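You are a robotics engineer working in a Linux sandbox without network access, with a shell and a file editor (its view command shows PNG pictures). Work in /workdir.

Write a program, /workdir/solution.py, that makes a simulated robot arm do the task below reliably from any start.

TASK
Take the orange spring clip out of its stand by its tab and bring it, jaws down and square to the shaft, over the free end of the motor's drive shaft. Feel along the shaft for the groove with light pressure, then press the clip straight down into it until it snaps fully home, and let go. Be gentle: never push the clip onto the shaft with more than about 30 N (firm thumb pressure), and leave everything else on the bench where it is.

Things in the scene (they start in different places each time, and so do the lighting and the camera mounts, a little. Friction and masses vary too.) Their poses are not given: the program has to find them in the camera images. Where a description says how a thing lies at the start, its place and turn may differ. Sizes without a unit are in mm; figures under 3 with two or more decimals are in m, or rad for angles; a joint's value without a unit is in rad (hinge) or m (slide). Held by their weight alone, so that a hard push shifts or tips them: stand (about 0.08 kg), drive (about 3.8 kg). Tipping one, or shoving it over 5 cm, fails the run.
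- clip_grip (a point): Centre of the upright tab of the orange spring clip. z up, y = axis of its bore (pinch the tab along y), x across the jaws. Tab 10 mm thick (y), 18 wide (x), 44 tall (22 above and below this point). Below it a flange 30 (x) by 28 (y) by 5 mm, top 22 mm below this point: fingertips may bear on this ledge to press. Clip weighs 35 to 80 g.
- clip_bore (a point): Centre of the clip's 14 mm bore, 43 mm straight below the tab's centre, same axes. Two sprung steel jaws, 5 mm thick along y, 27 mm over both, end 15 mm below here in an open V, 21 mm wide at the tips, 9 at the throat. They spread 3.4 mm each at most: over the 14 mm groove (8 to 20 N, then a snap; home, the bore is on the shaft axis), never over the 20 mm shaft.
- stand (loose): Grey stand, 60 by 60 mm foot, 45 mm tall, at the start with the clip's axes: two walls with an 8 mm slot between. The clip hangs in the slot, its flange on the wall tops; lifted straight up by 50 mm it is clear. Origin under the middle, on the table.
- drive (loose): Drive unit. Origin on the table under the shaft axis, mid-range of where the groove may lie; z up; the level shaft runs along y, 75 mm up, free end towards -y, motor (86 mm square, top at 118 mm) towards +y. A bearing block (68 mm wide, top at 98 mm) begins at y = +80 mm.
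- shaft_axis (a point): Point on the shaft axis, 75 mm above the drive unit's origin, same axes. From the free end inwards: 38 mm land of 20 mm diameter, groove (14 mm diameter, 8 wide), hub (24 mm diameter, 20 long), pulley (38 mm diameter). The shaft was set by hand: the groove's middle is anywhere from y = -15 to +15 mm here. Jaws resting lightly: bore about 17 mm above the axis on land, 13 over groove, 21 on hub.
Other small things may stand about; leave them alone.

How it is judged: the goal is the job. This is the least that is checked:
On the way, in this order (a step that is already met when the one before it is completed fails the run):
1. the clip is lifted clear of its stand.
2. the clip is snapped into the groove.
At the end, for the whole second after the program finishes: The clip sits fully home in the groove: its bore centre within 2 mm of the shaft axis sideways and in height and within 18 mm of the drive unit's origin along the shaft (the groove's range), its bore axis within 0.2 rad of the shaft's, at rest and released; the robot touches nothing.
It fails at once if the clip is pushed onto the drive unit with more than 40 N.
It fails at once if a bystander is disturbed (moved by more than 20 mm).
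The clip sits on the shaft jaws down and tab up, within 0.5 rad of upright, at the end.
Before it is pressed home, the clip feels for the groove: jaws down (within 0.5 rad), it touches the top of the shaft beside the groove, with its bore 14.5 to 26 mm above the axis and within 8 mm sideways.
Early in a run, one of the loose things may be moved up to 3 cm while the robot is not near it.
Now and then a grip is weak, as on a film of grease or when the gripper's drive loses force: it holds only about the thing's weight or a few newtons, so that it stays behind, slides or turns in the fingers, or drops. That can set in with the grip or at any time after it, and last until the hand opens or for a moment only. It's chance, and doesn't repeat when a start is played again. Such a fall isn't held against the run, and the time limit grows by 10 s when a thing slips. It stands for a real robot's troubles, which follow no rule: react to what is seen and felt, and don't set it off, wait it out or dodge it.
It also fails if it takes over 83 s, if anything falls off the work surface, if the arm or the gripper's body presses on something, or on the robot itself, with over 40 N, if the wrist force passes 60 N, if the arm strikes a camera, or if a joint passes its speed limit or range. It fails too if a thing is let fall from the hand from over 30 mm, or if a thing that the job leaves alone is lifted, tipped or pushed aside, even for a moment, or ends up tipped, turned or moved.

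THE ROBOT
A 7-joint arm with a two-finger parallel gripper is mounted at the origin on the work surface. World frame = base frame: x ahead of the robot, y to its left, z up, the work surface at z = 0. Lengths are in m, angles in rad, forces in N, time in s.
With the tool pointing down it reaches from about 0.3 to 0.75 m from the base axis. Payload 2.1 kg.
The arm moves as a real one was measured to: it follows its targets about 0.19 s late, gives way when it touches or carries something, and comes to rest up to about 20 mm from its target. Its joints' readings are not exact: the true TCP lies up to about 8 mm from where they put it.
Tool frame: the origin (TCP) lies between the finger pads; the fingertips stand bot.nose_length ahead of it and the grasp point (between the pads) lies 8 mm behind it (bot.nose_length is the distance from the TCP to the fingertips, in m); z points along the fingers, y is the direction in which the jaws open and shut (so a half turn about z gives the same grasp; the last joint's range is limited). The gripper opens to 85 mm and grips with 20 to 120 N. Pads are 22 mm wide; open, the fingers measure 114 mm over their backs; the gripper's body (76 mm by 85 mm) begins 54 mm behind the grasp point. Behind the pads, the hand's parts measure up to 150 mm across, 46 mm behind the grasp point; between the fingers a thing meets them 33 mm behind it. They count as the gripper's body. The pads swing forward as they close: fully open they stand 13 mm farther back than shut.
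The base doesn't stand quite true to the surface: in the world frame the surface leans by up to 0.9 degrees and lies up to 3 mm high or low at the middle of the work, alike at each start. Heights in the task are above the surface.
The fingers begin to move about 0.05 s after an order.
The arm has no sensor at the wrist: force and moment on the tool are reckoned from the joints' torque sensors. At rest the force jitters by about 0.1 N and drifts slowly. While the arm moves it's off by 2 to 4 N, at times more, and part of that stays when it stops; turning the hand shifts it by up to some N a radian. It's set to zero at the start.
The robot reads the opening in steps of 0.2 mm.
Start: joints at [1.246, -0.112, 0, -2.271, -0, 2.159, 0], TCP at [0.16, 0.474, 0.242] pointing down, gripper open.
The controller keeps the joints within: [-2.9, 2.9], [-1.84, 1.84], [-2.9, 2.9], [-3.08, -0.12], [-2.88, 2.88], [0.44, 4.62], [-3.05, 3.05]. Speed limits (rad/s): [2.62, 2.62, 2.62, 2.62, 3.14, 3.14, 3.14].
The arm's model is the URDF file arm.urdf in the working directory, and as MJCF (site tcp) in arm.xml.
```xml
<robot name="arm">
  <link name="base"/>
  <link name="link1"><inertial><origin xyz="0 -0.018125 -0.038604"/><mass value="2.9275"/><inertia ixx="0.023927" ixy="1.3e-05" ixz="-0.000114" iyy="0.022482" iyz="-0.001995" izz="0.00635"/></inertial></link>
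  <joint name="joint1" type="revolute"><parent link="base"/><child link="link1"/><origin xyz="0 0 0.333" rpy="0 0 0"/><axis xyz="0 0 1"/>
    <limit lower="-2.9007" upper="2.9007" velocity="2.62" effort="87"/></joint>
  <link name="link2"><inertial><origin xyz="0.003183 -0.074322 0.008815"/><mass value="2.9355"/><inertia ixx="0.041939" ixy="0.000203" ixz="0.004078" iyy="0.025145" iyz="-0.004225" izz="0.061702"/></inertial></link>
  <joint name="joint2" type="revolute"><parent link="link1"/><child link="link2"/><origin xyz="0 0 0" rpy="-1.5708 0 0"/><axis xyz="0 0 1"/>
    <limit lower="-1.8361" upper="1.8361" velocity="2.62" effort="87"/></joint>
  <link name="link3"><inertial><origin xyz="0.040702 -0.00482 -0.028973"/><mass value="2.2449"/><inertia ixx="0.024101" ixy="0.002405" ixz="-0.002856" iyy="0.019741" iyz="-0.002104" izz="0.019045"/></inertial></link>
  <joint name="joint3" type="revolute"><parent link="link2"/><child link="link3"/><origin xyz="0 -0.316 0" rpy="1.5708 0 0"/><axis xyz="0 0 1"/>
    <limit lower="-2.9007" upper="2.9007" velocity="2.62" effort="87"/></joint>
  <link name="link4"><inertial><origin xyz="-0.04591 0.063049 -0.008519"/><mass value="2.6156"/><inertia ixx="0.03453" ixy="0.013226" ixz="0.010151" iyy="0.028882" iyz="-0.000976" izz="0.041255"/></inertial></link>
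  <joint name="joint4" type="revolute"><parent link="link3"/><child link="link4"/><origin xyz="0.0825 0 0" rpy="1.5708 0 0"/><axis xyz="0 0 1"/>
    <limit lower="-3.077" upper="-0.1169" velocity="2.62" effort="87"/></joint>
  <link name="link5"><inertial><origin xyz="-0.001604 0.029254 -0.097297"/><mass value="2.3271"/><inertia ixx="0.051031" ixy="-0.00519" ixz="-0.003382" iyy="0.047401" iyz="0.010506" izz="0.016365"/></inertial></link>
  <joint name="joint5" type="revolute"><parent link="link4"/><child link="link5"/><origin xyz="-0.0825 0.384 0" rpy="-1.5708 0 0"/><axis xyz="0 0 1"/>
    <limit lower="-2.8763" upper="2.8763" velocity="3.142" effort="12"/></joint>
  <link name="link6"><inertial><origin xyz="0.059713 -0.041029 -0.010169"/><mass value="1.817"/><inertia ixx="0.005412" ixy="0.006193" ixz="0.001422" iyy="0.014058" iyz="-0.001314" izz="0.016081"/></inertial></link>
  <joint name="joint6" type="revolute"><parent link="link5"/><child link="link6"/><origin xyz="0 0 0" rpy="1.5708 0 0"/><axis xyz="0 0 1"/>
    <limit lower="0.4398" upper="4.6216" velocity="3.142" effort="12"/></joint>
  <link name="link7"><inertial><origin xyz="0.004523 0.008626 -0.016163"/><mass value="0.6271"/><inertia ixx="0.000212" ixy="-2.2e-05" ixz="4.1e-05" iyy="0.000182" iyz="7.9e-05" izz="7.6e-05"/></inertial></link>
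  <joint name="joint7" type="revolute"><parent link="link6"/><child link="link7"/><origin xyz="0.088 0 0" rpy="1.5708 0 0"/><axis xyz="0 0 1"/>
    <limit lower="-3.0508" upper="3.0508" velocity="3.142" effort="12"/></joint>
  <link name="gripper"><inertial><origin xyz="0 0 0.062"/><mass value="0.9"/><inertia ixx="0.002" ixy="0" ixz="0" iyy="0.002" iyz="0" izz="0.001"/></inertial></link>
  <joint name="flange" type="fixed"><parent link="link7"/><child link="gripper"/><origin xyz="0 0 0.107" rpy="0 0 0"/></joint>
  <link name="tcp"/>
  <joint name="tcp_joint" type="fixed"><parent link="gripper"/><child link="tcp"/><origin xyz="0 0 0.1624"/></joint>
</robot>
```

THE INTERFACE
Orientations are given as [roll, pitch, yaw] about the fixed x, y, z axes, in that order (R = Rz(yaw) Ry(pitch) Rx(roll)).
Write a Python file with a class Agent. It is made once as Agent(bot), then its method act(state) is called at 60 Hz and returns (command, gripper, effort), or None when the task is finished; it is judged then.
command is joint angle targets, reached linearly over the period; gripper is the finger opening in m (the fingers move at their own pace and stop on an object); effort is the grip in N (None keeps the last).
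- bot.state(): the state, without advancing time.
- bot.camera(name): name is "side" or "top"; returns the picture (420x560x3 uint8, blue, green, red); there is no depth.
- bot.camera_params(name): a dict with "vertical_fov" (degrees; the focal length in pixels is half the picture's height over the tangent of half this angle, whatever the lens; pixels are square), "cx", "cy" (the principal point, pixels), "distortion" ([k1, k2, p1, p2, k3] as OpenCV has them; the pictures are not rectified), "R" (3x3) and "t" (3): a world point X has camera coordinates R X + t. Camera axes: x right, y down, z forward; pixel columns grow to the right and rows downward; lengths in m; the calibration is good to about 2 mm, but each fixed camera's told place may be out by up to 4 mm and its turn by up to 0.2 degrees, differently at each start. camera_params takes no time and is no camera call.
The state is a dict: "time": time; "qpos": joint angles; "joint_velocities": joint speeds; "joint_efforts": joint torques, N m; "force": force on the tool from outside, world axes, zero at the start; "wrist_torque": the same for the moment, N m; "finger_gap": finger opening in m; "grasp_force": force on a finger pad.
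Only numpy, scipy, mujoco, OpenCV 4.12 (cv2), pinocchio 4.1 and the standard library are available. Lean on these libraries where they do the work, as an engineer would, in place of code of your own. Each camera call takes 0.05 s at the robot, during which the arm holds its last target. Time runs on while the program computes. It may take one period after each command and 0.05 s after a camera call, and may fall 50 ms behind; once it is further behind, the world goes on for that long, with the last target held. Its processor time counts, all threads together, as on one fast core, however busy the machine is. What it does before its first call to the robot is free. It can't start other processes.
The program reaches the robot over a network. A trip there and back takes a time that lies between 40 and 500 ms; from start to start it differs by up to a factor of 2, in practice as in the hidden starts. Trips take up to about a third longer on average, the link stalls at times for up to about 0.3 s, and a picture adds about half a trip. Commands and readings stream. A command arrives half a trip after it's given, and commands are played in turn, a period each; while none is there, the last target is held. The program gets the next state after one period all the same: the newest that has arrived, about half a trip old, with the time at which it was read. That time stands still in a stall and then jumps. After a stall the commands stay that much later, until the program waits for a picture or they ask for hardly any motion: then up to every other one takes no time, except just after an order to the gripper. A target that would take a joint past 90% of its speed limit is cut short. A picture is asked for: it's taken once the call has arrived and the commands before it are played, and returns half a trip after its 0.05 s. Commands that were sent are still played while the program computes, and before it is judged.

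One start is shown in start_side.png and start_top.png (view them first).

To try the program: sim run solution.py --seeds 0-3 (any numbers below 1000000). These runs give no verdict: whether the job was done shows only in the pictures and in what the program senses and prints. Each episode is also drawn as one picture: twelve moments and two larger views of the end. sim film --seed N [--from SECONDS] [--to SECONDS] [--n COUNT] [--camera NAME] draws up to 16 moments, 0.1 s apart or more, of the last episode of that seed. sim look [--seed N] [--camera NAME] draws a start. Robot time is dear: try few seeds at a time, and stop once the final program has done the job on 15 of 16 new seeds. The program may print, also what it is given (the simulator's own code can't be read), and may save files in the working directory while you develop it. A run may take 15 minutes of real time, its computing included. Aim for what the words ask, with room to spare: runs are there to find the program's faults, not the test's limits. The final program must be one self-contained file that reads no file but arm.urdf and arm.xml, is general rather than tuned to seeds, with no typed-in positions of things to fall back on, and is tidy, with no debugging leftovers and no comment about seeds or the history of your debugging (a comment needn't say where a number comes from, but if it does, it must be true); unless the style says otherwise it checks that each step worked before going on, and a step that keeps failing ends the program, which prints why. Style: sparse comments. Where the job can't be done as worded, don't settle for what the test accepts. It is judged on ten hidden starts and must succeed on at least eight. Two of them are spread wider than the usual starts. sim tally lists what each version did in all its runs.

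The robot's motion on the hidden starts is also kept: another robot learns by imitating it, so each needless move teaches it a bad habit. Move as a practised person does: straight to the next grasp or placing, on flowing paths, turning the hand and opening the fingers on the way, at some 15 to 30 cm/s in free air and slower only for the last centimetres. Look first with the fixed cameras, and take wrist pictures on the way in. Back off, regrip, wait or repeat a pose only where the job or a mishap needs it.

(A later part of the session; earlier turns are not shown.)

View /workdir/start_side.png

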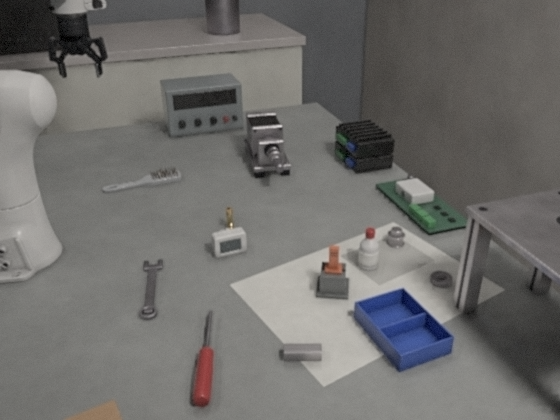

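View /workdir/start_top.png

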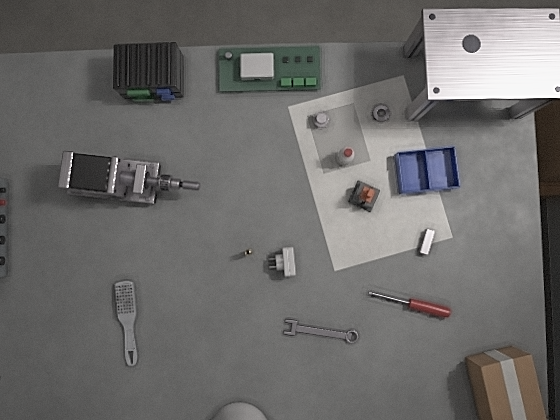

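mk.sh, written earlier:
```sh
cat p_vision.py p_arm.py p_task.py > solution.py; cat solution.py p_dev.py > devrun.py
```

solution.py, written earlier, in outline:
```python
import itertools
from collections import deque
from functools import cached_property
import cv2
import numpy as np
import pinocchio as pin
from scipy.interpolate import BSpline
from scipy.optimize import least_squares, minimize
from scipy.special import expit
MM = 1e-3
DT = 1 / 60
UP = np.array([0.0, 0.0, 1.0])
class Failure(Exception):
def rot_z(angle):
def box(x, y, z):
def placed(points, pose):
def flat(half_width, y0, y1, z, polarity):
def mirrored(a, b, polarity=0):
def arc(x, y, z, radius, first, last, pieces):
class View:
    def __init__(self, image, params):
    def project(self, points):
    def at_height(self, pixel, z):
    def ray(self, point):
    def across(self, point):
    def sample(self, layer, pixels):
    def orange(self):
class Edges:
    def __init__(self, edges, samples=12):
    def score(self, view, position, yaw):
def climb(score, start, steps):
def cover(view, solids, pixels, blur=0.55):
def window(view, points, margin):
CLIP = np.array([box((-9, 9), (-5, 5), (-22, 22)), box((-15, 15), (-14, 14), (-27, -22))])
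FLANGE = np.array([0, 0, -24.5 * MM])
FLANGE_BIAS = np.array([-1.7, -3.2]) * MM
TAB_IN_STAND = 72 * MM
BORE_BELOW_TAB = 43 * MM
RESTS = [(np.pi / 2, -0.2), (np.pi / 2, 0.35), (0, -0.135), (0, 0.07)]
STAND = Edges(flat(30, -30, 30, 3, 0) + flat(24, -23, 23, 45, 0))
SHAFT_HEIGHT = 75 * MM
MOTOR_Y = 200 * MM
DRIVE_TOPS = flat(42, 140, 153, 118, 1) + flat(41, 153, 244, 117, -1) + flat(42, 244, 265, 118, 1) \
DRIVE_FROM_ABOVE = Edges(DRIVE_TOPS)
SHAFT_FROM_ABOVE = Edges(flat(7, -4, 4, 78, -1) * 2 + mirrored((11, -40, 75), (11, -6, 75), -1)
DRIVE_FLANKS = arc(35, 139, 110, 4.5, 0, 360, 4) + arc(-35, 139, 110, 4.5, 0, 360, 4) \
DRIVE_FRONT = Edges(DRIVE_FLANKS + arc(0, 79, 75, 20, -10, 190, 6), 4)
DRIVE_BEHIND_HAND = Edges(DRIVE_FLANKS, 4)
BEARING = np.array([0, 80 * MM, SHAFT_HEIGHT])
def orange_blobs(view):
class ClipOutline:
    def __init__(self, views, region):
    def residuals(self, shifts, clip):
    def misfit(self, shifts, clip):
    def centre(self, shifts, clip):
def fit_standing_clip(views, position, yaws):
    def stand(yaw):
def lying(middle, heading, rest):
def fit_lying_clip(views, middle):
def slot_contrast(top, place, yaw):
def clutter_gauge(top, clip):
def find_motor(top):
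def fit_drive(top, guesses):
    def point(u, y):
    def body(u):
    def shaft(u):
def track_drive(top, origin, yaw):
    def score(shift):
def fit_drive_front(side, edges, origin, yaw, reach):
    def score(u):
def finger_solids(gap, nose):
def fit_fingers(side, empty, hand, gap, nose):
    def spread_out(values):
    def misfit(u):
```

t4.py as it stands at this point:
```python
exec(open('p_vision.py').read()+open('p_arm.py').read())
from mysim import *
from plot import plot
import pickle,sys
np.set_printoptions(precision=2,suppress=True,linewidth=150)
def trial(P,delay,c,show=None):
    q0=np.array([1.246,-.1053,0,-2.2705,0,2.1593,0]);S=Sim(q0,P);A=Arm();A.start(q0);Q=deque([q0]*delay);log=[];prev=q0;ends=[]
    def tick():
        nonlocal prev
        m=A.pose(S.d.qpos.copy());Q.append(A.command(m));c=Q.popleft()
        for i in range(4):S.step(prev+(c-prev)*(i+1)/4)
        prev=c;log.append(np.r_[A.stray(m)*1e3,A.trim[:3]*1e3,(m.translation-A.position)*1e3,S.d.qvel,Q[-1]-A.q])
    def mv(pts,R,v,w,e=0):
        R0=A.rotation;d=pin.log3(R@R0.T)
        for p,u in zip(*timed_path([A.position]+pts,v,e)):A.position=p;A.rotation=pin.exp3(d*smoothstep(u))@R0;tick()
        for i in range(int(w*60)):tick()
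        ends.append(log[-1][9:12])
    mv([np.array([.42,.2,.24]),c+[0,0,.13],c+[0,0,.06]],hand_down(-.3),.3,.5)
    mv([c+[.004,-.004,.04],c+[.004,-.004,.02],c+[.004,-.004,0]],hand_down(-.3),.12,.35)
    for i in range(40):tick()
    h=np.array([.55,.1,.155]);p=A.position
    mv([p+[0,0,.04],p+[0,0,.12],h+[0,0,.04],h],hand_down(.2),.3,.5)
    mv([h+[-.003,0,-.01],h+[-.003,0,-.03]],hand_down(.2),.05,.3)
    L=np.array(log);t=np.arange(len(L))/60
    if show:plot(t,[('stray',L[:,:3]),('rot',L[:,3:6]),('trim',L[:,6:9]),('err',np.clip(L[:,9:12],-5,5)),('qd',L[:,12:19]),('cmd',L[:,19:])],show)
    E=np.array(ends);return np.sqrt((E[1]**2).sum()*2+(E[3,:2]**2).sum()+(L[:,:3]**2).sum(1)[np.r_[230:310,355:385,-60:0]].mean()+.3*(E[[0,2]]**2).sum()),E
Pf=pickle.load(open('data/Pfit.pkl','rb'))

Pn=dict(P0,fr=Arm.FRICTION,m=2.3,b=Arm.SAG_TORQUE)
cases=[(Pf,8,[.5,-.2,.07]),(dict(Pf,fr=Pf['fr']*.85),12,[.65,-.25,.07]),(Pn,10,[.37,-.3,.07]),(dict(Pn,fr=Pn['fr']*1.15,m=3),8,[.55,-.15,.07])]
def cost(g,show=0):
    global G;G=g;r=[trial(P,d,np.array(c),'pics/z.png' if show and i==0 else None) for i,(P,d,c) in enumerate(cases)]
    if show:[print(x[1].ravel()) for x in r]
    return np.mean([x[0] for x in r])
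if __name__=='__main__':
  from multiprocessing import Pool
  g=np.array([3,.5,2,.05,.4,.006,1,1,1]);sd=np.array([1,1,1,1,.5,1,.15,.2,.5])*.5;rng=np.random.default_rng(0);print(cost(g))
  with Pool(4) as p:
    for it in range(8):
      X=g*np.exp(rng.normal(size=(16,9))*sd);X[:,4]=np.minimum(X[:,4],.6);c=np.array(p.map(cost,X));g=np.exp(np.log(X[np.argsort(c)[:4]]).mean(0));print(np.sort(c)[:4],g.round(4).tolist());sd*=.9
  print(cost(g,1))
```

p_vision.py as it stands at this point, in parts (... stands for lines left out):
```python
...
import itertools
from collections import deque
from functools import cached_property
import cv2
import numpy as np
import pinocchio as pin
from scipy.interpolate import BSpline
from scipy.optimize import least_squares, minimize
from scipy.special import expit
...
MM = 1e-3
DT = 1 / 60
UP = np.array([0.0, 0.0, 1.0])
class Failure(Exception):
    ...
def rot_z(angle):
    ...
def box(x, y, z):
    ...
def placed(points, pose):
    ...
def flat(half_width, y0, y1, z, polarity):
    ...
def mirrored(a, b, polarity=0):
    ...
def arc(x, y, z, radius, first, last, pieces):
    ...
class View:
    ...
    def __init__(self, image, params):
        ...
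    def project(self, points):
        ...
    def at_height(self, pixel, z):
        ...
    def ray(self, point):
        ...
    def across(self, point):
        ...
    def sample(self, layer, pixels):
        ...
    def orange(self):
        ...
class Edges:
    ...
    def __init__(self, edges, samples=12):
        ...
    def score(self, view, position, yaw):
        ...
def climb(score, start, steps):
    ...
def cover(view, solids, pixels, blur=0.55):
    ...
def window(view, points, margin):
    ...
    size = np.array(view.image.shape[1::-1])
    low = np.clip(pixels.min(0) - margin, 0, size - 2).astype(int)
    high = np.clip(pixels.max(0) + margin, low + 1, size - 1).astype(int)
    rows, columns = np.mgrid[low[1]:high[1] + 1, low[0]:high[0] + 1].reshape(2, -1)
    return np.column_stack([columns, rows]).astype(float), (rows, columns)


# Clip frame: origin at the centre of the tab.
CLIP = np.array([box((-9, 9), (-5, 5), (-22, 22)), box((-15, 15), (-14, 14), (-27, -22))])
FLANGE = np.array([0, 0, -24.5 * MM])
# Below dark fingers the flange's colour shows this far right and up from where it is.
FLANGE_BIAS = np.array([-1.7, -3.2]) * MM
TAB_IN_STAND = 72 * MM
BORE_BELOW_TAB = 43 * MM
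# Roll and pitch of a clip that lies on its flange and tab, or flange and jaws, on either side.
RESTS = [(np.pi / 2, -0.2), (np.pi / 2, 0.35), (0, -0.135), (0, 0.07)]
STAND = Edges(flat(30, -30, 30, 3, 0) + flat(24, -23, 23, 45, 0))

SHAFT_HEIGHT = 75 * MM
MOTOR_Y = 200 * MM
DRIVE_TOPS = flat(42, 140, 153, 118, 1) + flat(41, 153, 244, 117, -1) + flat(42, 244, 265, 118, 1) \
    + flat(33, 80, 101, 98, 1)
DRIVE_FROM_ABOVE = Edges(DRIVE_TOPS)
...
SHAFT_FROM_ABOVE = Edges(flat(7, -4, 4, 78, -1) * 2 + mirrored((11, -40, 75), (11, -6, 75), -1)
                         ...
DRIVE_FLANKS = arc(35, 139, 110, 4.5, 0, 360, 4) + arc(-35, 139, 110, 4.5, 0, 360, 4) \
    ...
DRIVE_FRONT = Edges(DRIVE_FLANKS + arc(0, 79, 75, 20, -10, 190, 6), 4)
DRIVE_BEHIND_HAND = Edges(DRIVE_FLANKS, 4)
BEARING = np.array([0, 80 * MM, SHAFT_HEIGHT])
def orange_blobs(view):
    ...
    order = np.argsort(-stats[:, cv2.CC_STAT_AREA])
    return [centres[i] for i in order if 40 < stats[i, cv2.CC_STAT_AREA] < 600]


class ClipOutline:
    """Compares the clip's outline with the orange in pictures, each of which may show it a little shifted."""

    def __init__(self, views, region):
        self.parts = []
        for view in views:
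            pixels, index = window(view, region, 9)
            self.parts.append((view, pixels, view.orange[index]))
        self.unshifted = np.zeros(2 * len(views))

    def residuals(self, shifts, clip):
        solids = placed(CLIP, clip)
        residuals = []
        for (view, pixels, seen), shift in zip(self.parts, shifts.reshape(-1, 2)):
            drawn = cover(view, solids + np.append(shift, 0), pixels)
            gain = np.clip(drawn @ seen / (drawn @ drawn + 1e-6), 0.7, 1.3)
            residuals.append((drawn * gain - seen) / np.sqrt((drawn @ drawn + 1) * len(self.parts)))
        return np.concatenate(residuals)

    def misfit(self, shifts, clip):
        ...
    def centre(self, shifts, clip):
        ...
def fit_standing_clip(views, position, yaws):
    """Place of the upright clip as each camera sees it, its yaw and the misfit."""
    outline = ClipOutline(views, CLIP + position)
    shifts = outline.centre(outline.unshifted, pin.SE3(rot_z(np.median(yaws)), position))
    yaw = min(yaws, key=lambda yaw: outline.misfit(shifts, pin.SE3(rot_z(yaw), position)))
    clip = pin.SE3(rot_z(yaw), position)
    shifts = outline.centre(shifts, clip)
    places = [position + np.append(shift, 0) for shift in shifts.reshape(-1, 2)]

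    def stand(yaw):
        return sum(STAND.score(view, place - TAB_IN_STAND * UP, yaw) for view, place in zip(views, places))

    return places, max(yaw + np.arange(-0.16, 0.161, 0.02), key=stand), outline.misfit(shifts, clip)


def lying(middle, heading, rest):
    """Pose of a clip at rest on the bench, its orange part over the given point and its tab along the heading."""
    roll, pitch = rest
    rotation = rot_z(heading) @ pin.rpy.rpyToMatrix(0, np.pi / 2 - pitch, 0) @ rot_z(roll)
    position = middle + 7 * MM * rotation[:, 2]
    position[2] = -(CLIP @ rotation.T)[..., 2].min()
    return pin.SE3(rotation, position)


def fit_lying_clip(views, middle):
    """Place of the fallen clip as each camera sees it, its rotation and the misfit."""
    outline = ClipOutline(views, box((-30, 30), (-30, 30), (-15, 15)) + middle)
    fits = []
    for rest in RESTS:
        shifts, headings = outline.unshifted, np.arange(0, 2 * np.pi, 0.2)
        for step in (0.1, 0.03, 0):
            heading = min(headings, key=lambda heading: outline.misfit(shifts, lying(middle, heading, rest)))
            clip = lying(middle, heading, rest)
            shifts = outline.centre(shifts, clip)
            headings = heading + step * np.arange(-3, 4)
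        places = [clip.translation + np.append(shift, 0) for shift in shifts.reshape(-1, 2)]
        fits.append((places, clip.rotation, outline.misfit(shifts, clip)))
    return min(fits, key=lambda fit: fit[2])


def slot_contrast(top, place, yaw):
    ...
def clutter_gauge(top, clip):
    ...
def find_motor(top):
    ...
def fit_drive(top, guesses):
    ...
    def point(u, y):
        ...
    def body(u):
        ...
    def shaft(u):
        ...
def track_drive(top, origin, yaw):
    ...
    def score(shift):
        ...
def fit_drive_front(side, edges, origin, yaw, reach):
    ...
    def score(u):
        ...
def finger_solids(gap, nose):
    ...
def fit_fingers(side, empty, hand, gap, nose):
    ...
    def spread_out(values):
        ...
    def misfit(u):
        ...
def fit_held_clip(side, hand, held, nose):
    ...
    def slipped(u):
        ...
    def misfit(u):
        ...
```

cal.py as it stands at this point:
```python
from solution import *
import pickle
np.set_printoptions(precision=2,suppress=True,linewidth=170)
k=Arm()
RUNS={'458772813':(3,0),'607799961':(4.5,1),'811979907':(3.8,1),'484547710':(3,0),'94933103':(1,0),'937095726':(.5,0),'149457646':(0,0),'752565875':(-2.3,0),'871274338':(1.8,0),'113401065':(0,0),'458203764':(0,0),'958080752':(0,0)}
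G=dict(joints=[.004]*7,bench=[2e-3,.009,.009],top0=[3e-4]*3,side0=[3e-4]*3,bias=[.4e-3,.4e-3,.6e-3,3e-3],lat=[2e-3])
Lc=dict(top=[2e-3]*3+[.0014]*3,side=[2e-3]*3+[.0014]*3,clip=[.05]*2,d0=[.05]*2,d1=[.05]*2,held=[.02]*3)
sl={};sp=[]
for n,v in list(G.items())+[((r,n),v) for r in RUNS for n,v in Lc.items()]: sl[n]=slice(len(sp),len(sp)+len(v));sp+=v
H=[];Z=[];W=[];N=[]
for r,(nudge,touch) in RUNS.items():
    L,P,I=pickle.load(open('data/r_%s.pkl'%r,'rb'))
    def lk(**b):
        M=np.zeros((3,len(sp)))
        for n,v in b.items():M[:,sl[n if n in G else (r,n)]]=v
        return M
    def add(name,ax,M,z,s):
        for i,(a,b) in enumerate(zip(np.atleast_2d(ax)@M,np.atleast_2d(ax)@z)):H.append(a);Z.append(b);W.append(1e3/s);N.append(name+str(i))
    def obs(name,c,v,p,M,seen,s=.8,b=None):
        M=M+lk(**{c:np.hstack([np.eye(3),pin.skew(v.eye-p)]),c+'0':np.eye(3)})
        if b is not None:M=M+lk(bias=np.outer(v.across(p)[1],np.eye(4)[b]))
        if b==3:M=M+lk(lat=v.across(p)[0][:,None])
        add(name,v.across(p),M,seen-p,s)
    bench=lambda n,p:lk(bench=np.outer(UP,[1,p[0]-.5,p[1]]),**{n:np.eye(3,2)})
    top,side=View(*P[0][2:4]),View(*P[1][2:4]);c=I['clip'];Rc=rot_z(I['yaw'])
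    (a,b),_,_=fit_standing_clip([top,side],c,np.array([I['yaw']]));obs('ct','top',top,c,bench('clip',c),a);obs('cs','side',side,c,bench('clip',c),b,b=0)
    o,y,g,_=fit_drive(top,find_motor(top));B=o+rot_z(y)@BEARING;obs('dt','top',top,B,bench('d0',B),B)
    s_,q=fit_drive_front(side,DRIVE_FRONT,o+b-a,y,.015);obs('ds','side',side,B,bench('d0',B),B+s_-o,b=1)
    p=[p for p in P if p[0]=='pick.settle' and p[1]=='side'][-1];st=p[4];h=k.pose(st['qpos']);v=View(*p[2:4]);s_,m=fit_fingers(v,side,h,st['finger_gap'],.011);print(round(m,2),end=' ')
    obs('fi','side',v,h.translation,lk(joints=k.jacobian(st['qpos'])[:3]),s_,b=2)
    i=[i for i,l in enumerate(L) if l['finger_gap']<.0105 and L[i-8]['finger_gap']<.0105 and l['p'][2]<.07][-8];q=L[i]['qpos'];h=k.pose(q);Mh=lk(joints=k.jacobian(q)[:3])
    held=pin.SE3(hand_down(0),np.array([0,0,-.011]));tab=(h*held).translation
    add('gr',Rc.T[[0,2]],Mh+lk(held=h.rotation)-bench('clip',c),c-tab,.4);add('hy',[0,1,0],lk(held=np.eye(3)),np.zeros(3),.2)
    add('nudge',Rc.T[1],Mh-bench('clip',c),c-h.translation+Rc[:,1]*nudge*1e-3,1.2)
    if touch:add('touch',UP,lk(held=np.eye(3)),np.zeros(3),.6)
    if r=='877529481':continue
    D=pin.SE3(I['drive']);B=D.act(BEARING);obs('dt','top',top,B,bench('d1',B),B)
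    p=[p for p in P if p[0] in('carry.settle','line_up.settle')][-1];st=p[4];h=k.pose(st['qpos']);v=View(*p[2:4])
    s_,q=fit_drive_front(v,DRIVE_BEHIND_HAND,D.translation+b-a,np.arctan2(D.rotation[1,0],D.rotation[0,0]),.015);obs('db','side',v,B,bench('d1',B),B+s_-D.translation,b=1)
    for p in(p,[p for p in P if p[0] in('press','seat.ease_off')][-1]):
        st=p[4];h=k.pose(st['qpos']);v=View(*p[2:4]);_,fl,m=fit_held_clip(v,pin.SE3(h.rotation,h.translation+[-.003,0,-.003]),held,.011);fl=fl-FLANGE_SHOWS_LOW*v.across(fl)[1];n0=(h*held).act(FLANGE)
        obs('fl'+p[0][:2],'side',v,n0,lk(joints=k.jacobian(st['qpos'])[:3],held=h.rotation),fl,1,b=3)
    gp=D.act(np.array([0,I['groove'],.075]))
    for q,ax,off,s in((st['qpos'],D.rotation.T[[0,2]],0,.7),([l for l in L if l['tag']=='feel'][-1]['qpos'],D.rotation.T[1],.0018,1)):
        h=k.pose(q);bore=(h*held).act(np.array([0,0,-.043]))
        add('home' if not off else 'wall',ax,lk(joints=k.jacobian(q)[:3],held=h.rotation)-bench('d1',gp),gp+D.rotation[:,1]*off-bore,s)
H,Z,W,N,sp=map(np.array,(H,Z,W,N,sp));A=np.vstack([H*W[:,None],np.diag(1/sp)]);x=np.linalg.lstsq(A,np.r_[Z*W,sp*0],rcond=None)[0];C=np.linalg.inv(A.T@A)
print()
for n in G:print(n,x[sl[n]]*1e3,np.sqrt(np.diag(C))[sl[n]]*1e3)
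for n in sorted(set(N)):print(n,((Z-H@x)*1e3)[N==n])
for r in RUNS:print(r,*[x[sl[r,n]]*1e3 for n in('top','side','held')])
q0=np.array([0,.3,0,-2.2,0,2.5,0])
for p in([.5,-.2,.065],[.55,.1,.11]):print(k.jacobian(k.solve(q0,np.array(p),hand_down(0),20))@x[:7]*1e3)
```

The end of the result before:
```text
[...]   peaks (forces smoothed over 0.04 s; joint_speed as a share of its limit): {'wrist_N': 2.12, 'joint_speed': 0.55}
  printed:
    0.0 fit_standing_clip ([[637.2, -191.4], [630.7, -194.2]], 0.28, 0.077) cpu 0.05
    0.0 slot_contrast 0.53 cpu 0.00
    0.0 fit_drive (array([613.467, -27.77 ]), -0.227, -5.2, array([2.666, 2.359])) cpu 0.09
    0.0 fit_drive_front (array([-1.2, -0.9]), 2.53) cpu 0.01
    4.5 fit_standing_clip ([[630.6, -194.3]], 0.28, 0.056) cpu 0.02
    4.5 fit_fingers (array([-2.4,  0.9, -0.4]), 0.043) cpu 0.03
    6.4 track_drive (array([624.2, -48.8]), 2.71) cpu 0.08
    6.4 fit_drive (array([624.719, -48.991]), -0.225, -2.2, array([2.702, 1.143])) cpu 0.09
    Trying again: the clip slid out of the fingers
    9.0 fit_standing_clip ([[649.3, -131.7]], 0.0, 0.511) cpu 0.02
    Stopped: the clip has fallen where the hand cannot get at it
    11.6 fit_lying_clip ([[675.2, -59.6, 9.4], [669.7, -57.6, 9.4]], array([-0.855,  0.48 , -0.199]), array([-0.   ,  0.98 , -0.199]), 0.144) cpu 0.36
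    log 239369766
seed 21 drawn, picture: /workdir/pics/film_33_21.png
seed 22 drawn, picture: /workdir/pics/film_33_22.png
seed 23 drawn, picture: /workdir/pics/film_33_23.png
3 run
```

```bash
cd /workdir; cat > a13.py <<'E'
from solution import *
import pickle,sys
np.set_printoptions(precision=1,suppress=True,linewidth=170)
out=[]
for n in sys.argv[1:]:
    L,P,I=pickle.load(open('data/r_%s.pkl'%n,'rb'));i=[i for i,p in enumerate(P) if 'stand_back' in p[0]][0]
    top,side=View(*P[i][2:4]),View(*P[i+1][2:4])
    m=[top.at_height(b,.012) for b in orange_blobs(top) if np.linalg.norm(top.at_height(b,.012)[:2])<.8][0];pl,R,c=fit_lying_clip([top,side],m);row=[]
    for v,p in zip((top,side),pl):
        x0,y0=v.project(p).astype(int)-35;z=cv2.convertScaleAbs(cv2.resize(v.image[y0:y0+70,x0:x0+70],None,fx=8,fy=8,interpolation=cv2.INTER_CUBIC),alpha=1.4)
        for b in CLIP:cv2.polylines(z,[cv2.convexHull(((v.project(b@R.T+p)-[x0,y0]+.5)*8).astype(np.int32))],True,(0,255,255))
        row.append(z)
    out.append(np.vstack(row))
    j=[i for i,l in enumerate(L) if l['tag'].startswith('close') and l['p'][2]<.05]
    if j:
      for l in L[j[0]-60:j[0]+60:5]:print('%.2f'%l['time'],l['tag'],l['p']*1e3,(l['p']-l['des'])*1e3,l['R'][:,2].round(2).tolist(),l['force'],'%.1f %.0f'%(l['finger_gap']*1e3,l['grasp_force']))
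cv2.imwrite('pics/z.png',np.hstack(out))
E
python a13.py 615432017 270052818 239369766; sim film --seed 21 --from 14 --to 17 --n 8
```

View /workdir/pics/z.png

```text
15.03 reach_down.settle [ 536.  -192.    28.5] [ 0.2 -0.3  0.8] [0.0, -0.0, -1.0] [-1.  -1.2  1.2] 42.0 0
15.11 reach_down.move [ 536.4 -192.1   28.8] [ 0.5 -0.4  1. ] [0.0, -0.0, -1.0] [-1.  -1.1  1. ] 42.0 0
15.20 reach_down.move [ 536.4 -192.1   28.8] [ 0.6 -0.4  1.5] [0.0, -0.0, -1.0] [-1.2 -1.1  0.8] 42.0 0
15.28 reach_down.move [ 536.4 -192.1   28.8] [ 0.6 -0.4  2.9] [0.0, -0.0, -1.0] [-1.1 -1.2  0.8] 42.0 0
15.36 reach_down.move [ 536.3 -192.1   28.6] [ 0.4 -0.3  4.3] [0.0, -0.0, -1.0] [-0.9 -1.   1. ] 42.0 0
15.45 reach_down.move [ 535.9 -192.    27. ] [ 0.  -0.2  4.4] [-0.0, -0.0, -1.0] [-0.7 -1.4  1. ] 42.0 0
15.53 reach_down.move [ 535.8 -192.    25. ] [-0.1 -0.2  4. ] [-0.0, -0.0, -1.0] [-0.4 -0.9  1.4] 42.0 0
15.62 reach_down.move [ 535.7 -192.    22.9] [-0.1 -0.2  3.6] [-0.0, -0.0, -1.0] [-0.4 -1.3  1.6] 42.0 0
15.69 reach_down.move [ 535.7 -192.    21.1] [-0.1 -0.2  3.6] [-0.0, -0.0, -1.0] [-0.3 -1.2  1.9] 42.0 0
15.78 reach_down.move [ 535.8 -192.    19.2] [-0.1 -0.3  3. ] [-0.0, -0.0, -1.0] [-0.2 -1.2  2.1] 42.0 0
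15.86 reach_down.move [ 535.9 -192.    17.8] [ 0.  -0.3  2. ] [-0.0, -0.0, -1.0] [-0.2 -1.6  2.4] 42.0 0
15.95 reach_down.settle [ 535.9 -192.1   16.4] [ 0.1 -0.3  0.6] [-0.0, -0.0, -1.0] [ 0.1 -1.2  1.8] 42.0 0
16.02 close.fingers_to [ 535.9 -192.    16. ] [ 0.  -0.3  0.2] [-0.0, -0.0, -1.0] [ 0.2 -1.1  2. ] 42.0 0
16.11 close.fingers_to [ 535.9 -192.    16. ] [ 0.1 -0.3  0.3] [-0.0, -0.0, -1.0] [ 0.4 -1.2  2. ] 42.0 0
16.20 close.fingers_to [ 535.9 -192.    16. ] [ 0.1 -0.2  0.3] [-0.0, -0.0, -1.0] [ 0.4 -1.1  2.1] 37.3 0
16.28 close.fingers_to [ 535.9 -192.    16. ] [ 0.1 -0.2  0.3] [-0.0, -0.0, -1.0] [ 0.4 -1.2  2.2] 30.6 0
16.37 close.fingers_to [ 536.1 -191.9   16.2] [ 0.2 -0.1  0.4] [0.0, -0.0, -1.0] [ 1.  -1.   3.5] 24.9 50
16.44 close.fingers_to [ 536.3 -191.6   16.5] [0.5 0.1 0.7] [0.0, -0.0, -1.0] [ 0.9 -1.1  2.7] 22.2 78
16.52 close.fingers_to [ 536.3 -191.6   16.5] [0.5 0.2 0.7] [0.0, -0.0, -1.0] [ 0.6 -1.1  2.8] 22.0 78
16.62 brake [ 536.3 -191.6   16.5] [0.5 0.2 0.7] [0.0, -0.0, -1.0] [ 0.7 -1.1  2.8] 22.0 78
16.69 brake [ 536.3 -191.6   16.5] [0.5 0.2 0.7] [0.0, -0.0, -1.0] [ 0.7 -1.1  2.8] 22.0 78
16.77 brake [ 536.3 -191.6   16.5] [0.5 0.2 0.7] [0.0, -0.0, -1.0] [ 0.6 -1.1  2.9] 22.0 78
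16.86 fingers_to [ 536.4 -191.6   16.5] [0.5 0.2 0.7] [0.0, -0.0, -1.0] [ 0.7 -1.1  2.9] 22.0 78
16.94 fingers_to [ 536.3 -191.6   16.5] [0.5 0.2 0.7] [0.0, -0.0, -1.0] [ 0.7 -1.1  2.9] 22.0 78
16.98 reach_down.move [ 641.5 -110.2   34.4] [-0.2  0.8  0.2] [-0.18, -0.35, -0.92] [-1.9  0.1  2. ] 42.0 0
17.07 reach_down.move [ 641.8 -110.2   34.6] [0.1 0.8 0.6] [-0.18, -0.35, -0.92] [-2.2  0.1  1.4] 42.0 0
17.12 reach_down.move [ 641.8 -110.2   34.5] [0.1 0.8 1.4] [-0.18, -0.35, -0.92] [-2.1  0.1  1.6] 42.0 0
17.23 reach_down.move [ 641.7 -110.2   34.3] [-0.1  0.8  2.7] [-0.18, -0.35, -0.92] [-2.2  0.   1.9] 42.0 0
17.31 reach_down.move [ 641.4 -110.1   33.6] [-0.3  0.8  3.7] [-0.18, -0.35, -0.92] [-1.8  0.   2. ] 42.0 0
17.39 reach_down.move [ 641.2 -110.1   32.1] [-0.5  0.8  3.9] [-0.18, -0.35, -0.92] [-1.8  0.   1.9] 42.0 0
17.48 reach_down.move [ 641.1 -110.1   30.1] [-0.6  0.8  3.5] [-0.18, -0.35, -0.92] [-1.2  0.4  1.7] 42.0 0
17.56 reach_down.move [ 641.1 -110.1   28.5] [-0.6  0.8  3.6] [-0.18, -0.35, -0.92] [-1.6 -0.1  2. ] 42.0 0
17.65 reach_down.move [ 641.1 -110.2   26.8] [-0.6  0.8  3.5] [-0.18, -0.35, -0.92] [-1.2  0.   2. ] 42.0 0
17.73 reach_down.move [ 641.1 -110.2   25.5] [-0.6  0.8  3.2] [-0.18, -0.35, -0.92] [-1.1 -0.1  2. ] 42.0 0
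17.81 reach_down.move [ 641.2 -110.1   23.9] [-0.5  0.8  1.8] [-0.18, -0.35, -0.92] [-1.  -0.1  2.4] 42.0 0
17.89 reach_down.settle [ 641.2 -110.1   22.6] [-0.5  0.8  0.5] [-0.18, -0.35, -0.92] [-1.5  0.3  2.2] 42.0 0
17.98 close.fingers_to [ 641.2 -110.1   22. ] [-0.5  0.9 -0.1] [-0.18, -0.35, -0.92] [-1.5  0.5  2. ] 42.0 0
18.07 close.fingers_to [ 641.4 -110.1   22.2] [-0.3  0.8  0.1] [-0.18, -0.35, -0.92] [-1.5  0.4  2.2] 42.0 0
18.15 close.fingers_to [ 641.5 -110.1   22.2] [-0.2  0.8  0.1] [-0.18, -0.35, -0.92] [-1.5  0.4  2. ] 38.5 0
18.18 close.fingers_to [ 641.5 -110.1   22.2] [-0.2  0.8  0.1] [-0.18, -0.35, -0.92] [-1.6  0.5  1.9] 36.1 0
18.32 close.fingers_to [ 641.5 -110.1   22.2] [-0.2  0.8  0.1] [-0.18, -0.35, -0.92] [-1.5  0.5  2.1] 26.2 0
18.40 close.fingers_to [ 641.5 -110.1   22.2] [-0.2  0.8  0.1] [-0.18, -0.35, -0.92] [-1.5  0.5  2. ] 20.5 0
18.48 close.fingers_to [ 641.7 -110.2   22.4] [0.  0.8 0.3] [-0.18, -0.35, -0.92] [-2.2  0.7  4.3] 15.8 65
18.57 brake [ 642.  -110.3   22.6] [0.3 0.7 0.5] [-0.18, -0.35, -0.92] [-1.   0.3  1.9] 15.3 79
18.65 brake [ 642.  -110.3   22.6] [0.3 0.7 0.5] [-0.18, -0.35, -0.92] [-1.1  0.3  1.7] 15.3 79
18.73 brake [ 642.  -110.3   22.6] [0.3 0.7 0.5] [-0.18, -0.35, -0.92] [-1.   0.3  1.8] 15.3 79
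18.81 fingers_to [ 642.  -110.3   22.6] [0.3 0.7 0.5] [-0.18, -0.35, -0.92] [-1.1  0.3  1.8] 15.3 79
18.90 fingers_to [ 642.  -110.3   22.6] [0.3 0.7 0.5] [-0.18, -0.35, -0.92] [-1.   0.3  1.8] 15.3 79
picture: /workdir/pics/part_0_21.png
```

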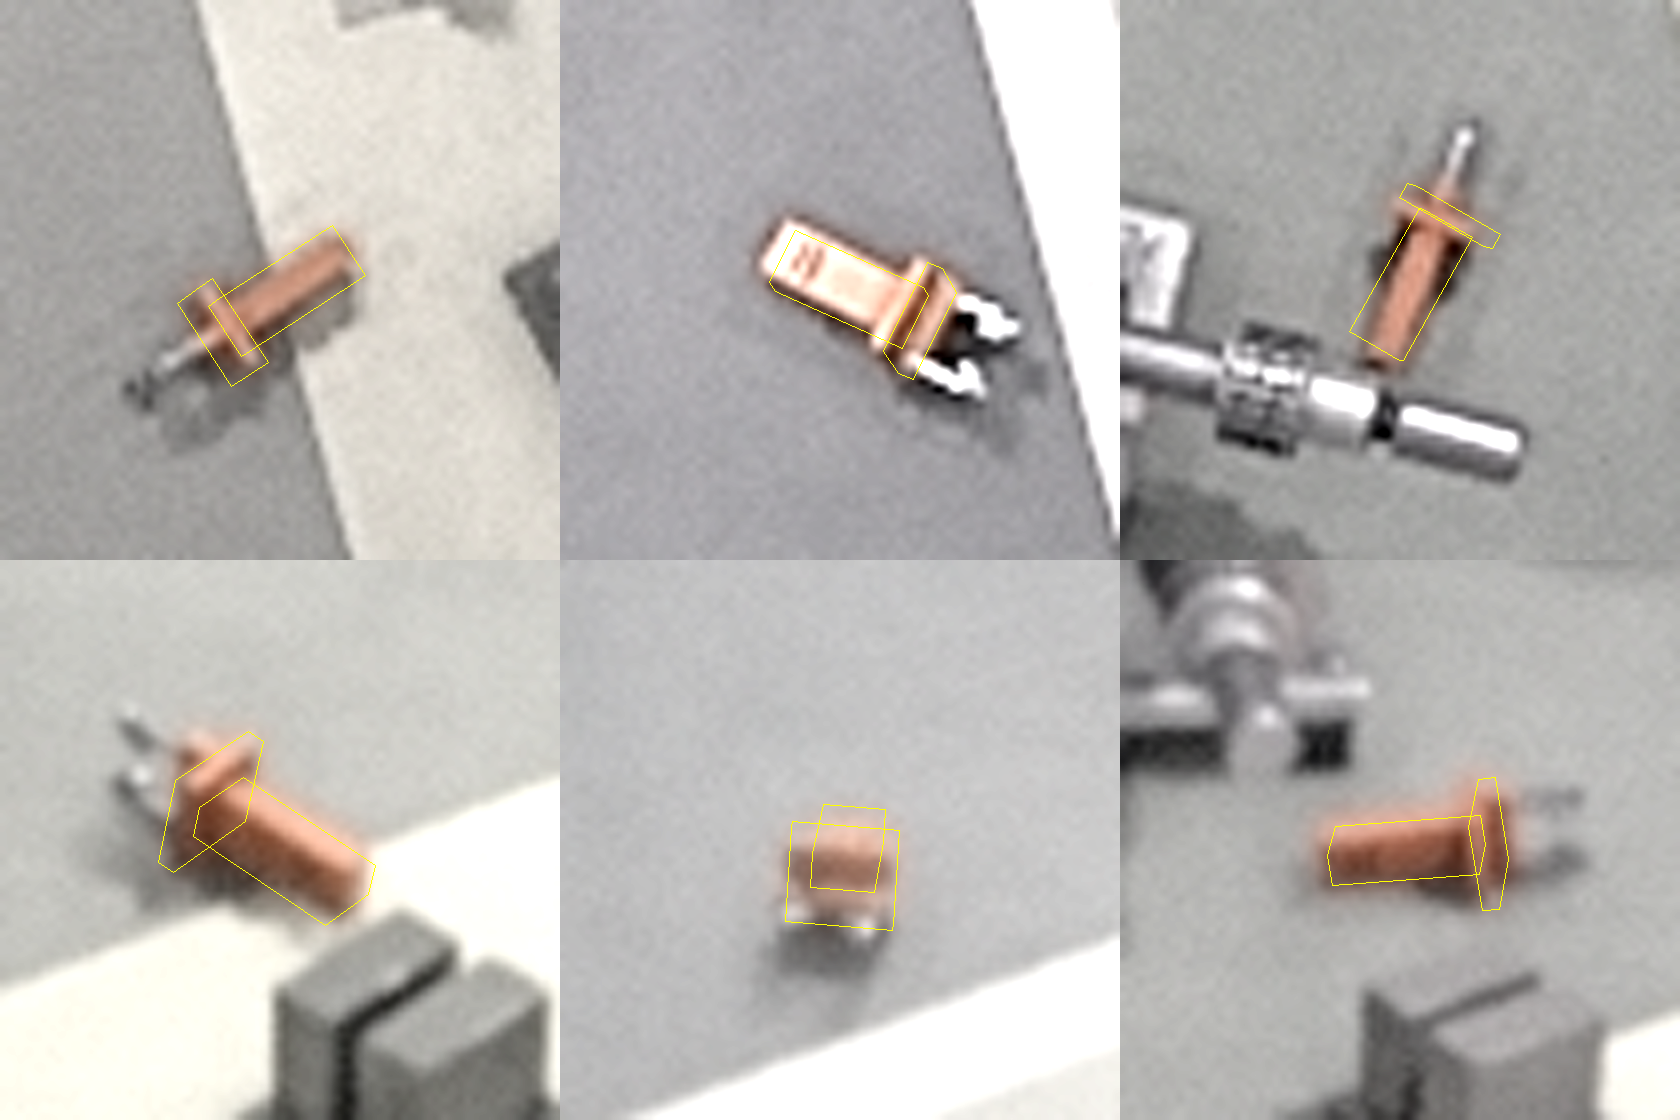

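```bash
cd /workdir; python - <<'E'
def sub(s,a,b):
    assert a in s,a
    return s.replace(a,b)
s=open('p_vision.py').read()
s=sub(s,"# Clip frame: origin at the centre of the tab.\nCLIP = np.array([box((-9, 9), (-5, 5), (-22, 22)), box((-15, 15), (-14, 14), (-27, -22))])",
"# The clip's orange parts, from the centre of the tab: tab, flange, and the bridge that the stand hides.\nCLIP = np.array([box((-9, 9), (-5, 5), (-22, 22)), box((-15, 15), (-14, 14), (-27, -22)),\n                 box((-12, 12), (-3, 3), (-34, -27))])")
s=sub(s,'''    def __init__(self, views, region):
        self.parts = []''','''    def __init__(self, views, solids, region):
        self.solids, self.parts = solids, []''').replace("solids = placed(CLIP, clip)\n","solids = placed(self.solids, clip)\n")
s=sub(s,"ClipOutline(views, CLIP + position)","ClipOutline(views, CLIP[:2], CLIP[:2] + position)").replace("ClipOutline(views, box","ClipOutline(views, CLIP, box")
s=sub(s,"# Roll and pitch of a clip that lies on its flange and tab, or flange and jaws, on either side.\nRESTS = [(np.pi / 2, -0.2), (np.pi / 2, 0.35), (0, -0.135), (0, 0.07)]","# Roll and pitch of a clip that lies on its flange and tab: flat, or on edge.\nRESTS = [(np.pi / 2, -0.2), (0, -0.135)]")
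s=sub(s,"position = middle + 7 * MM","position = middle + 9 * MM")
s=sub(s,"def fit_lying_clip(views, middle):","def fit_lying_clip(views, middle, rests):").replace("for rest in RESTS:","for rest in rests:")
open('p_vision.py','w').write(s)
E
sh mk.sh; cat > a14.py <<'E'
import solution as S
from solution import *
import pickle
np.set_printoptions(precision=3,suppress=True,linewidth=170)
C=[]
for n in('615432017','270052818','239369766'):
    L,P,I=pickle.load(open('data/r_%s.pkl'%n,'rb'))
    for i in [i for i,p in enumerate(P) if 'stand_back' in p[0] and p[1]=='top'][::4]:
        top,side=View(*P[i][2:4]),View(*P[i+1][2:4]);C.append((top,side,[top.at_height(b,.012) for b in orange_blobs(top) if np.linalg.norm(top.at_height(b,.012)[:2])<.8][0]))
for bx in((12,3,34),(13.5,3.5,35),(10,3,33)):
  S.CLIP[2]=box((-bx[0],bx[0]),(-bx[1],bx[1]),(-bx[2],-27))
  print(bx,np.array([[fit_lying_clip([t,s],m,[r])[2] for r in RESTS] for t,s,m in C]).ravel(),np.array([[fit_lying_clip([t],m,[r])[2] for r in RESTS] for t,s,m in C]).ravel())
E
python a14.py; sed -i 's/fl=fl-FLANGE_SHOWS_LOW\*v.across(fl)\[1\]/fl=fl+FLANGE_BIAS@v.across(fl)/' cal.py;  python cal.py | egrep  '^(joints|bench|bias|lat|fl|home|wall|\[)'
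```

```text
(12, 3, 34) [0.081 0.142 0.076 0.137 0.076 0.152 0.078 0.203 0.106 0.194] [0.047 0.212 0.041 0.202 0.097 0.231 0.107 0.328 0.074 0.303]
(13.5, 3.5, 35) [0.08  0.139 0.075 0.133 0.073 0.144 0.075 0.195 0.101 0.182] [0.046 0.208 0.04  0.201 0.091 0.214 0.1   0.31  0.075 0.285]
(10, 3, 33) [0.081 0.146 0.076 0.141 0.08  0.159 0.082 0.211 0.112 0.209] [0.049 0.211 0.043 0.203 0.104 0.244 0.115 0.343 0.076 0.315]
joints [ 0.97  2.95  0.88 -2.92  4.06 -4.08  0.  ] [2.95 1.76 2.75 2.15 3.83 3.24 4.  ]
bench [-0.85  8.72 -4.99] [0.64 2.38 0.74]
bias [-0.15 -0.22  0.87 -2.33] [0.31 0.31 0.4  0.39]
lat [-1.42] [0.31]
flca0 [-1.82  1.65 -0.76  0.23  0.3  -0.76]
flca1 [-0.7  -0.64 -0.23  0.4  -0.21  0.01]
flli0 [-1.27 -0.29 -0.81  0.14  0.59 -0.2 ]
flli1 [ 1.01  0.46  0.74  0.51 -0.47  0.85]
flpr0 [ 3.6   1.13 -0.57  0.46  1.7   0.05]
flpr1 [ 0.89 -1.38  0.13 -0.67  0.24 -0.56]
flse0 [-1.77 -0.03 -0.55  0.28 -0.58 -1.08]
flse1 [ 0.84 -0.9   0.53 -0.21 -0.71 -0.22]
home0 [ 1.78 -0.78  0.23 -0.42  0.25  0.13  1.55  1.29  0.28 -0.65  0.19  1.24]
home1 [ 1.35 -0.06 -0.24  0.36  0.97 -0.29 -0.29  0.08 -0.25 -0.25 -0.22 -0.07]
wall0 [ 0.2   0.19  0.02  0.08  0.84  0.4  -0.05 -0.43  0.03  0.78  0.01 -0.69]
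[-2.74  2.54 -3.02  6.    8.32 -1.59]
[-3.46  0.9  -3.18  1.03 10.3  -1.27]
```

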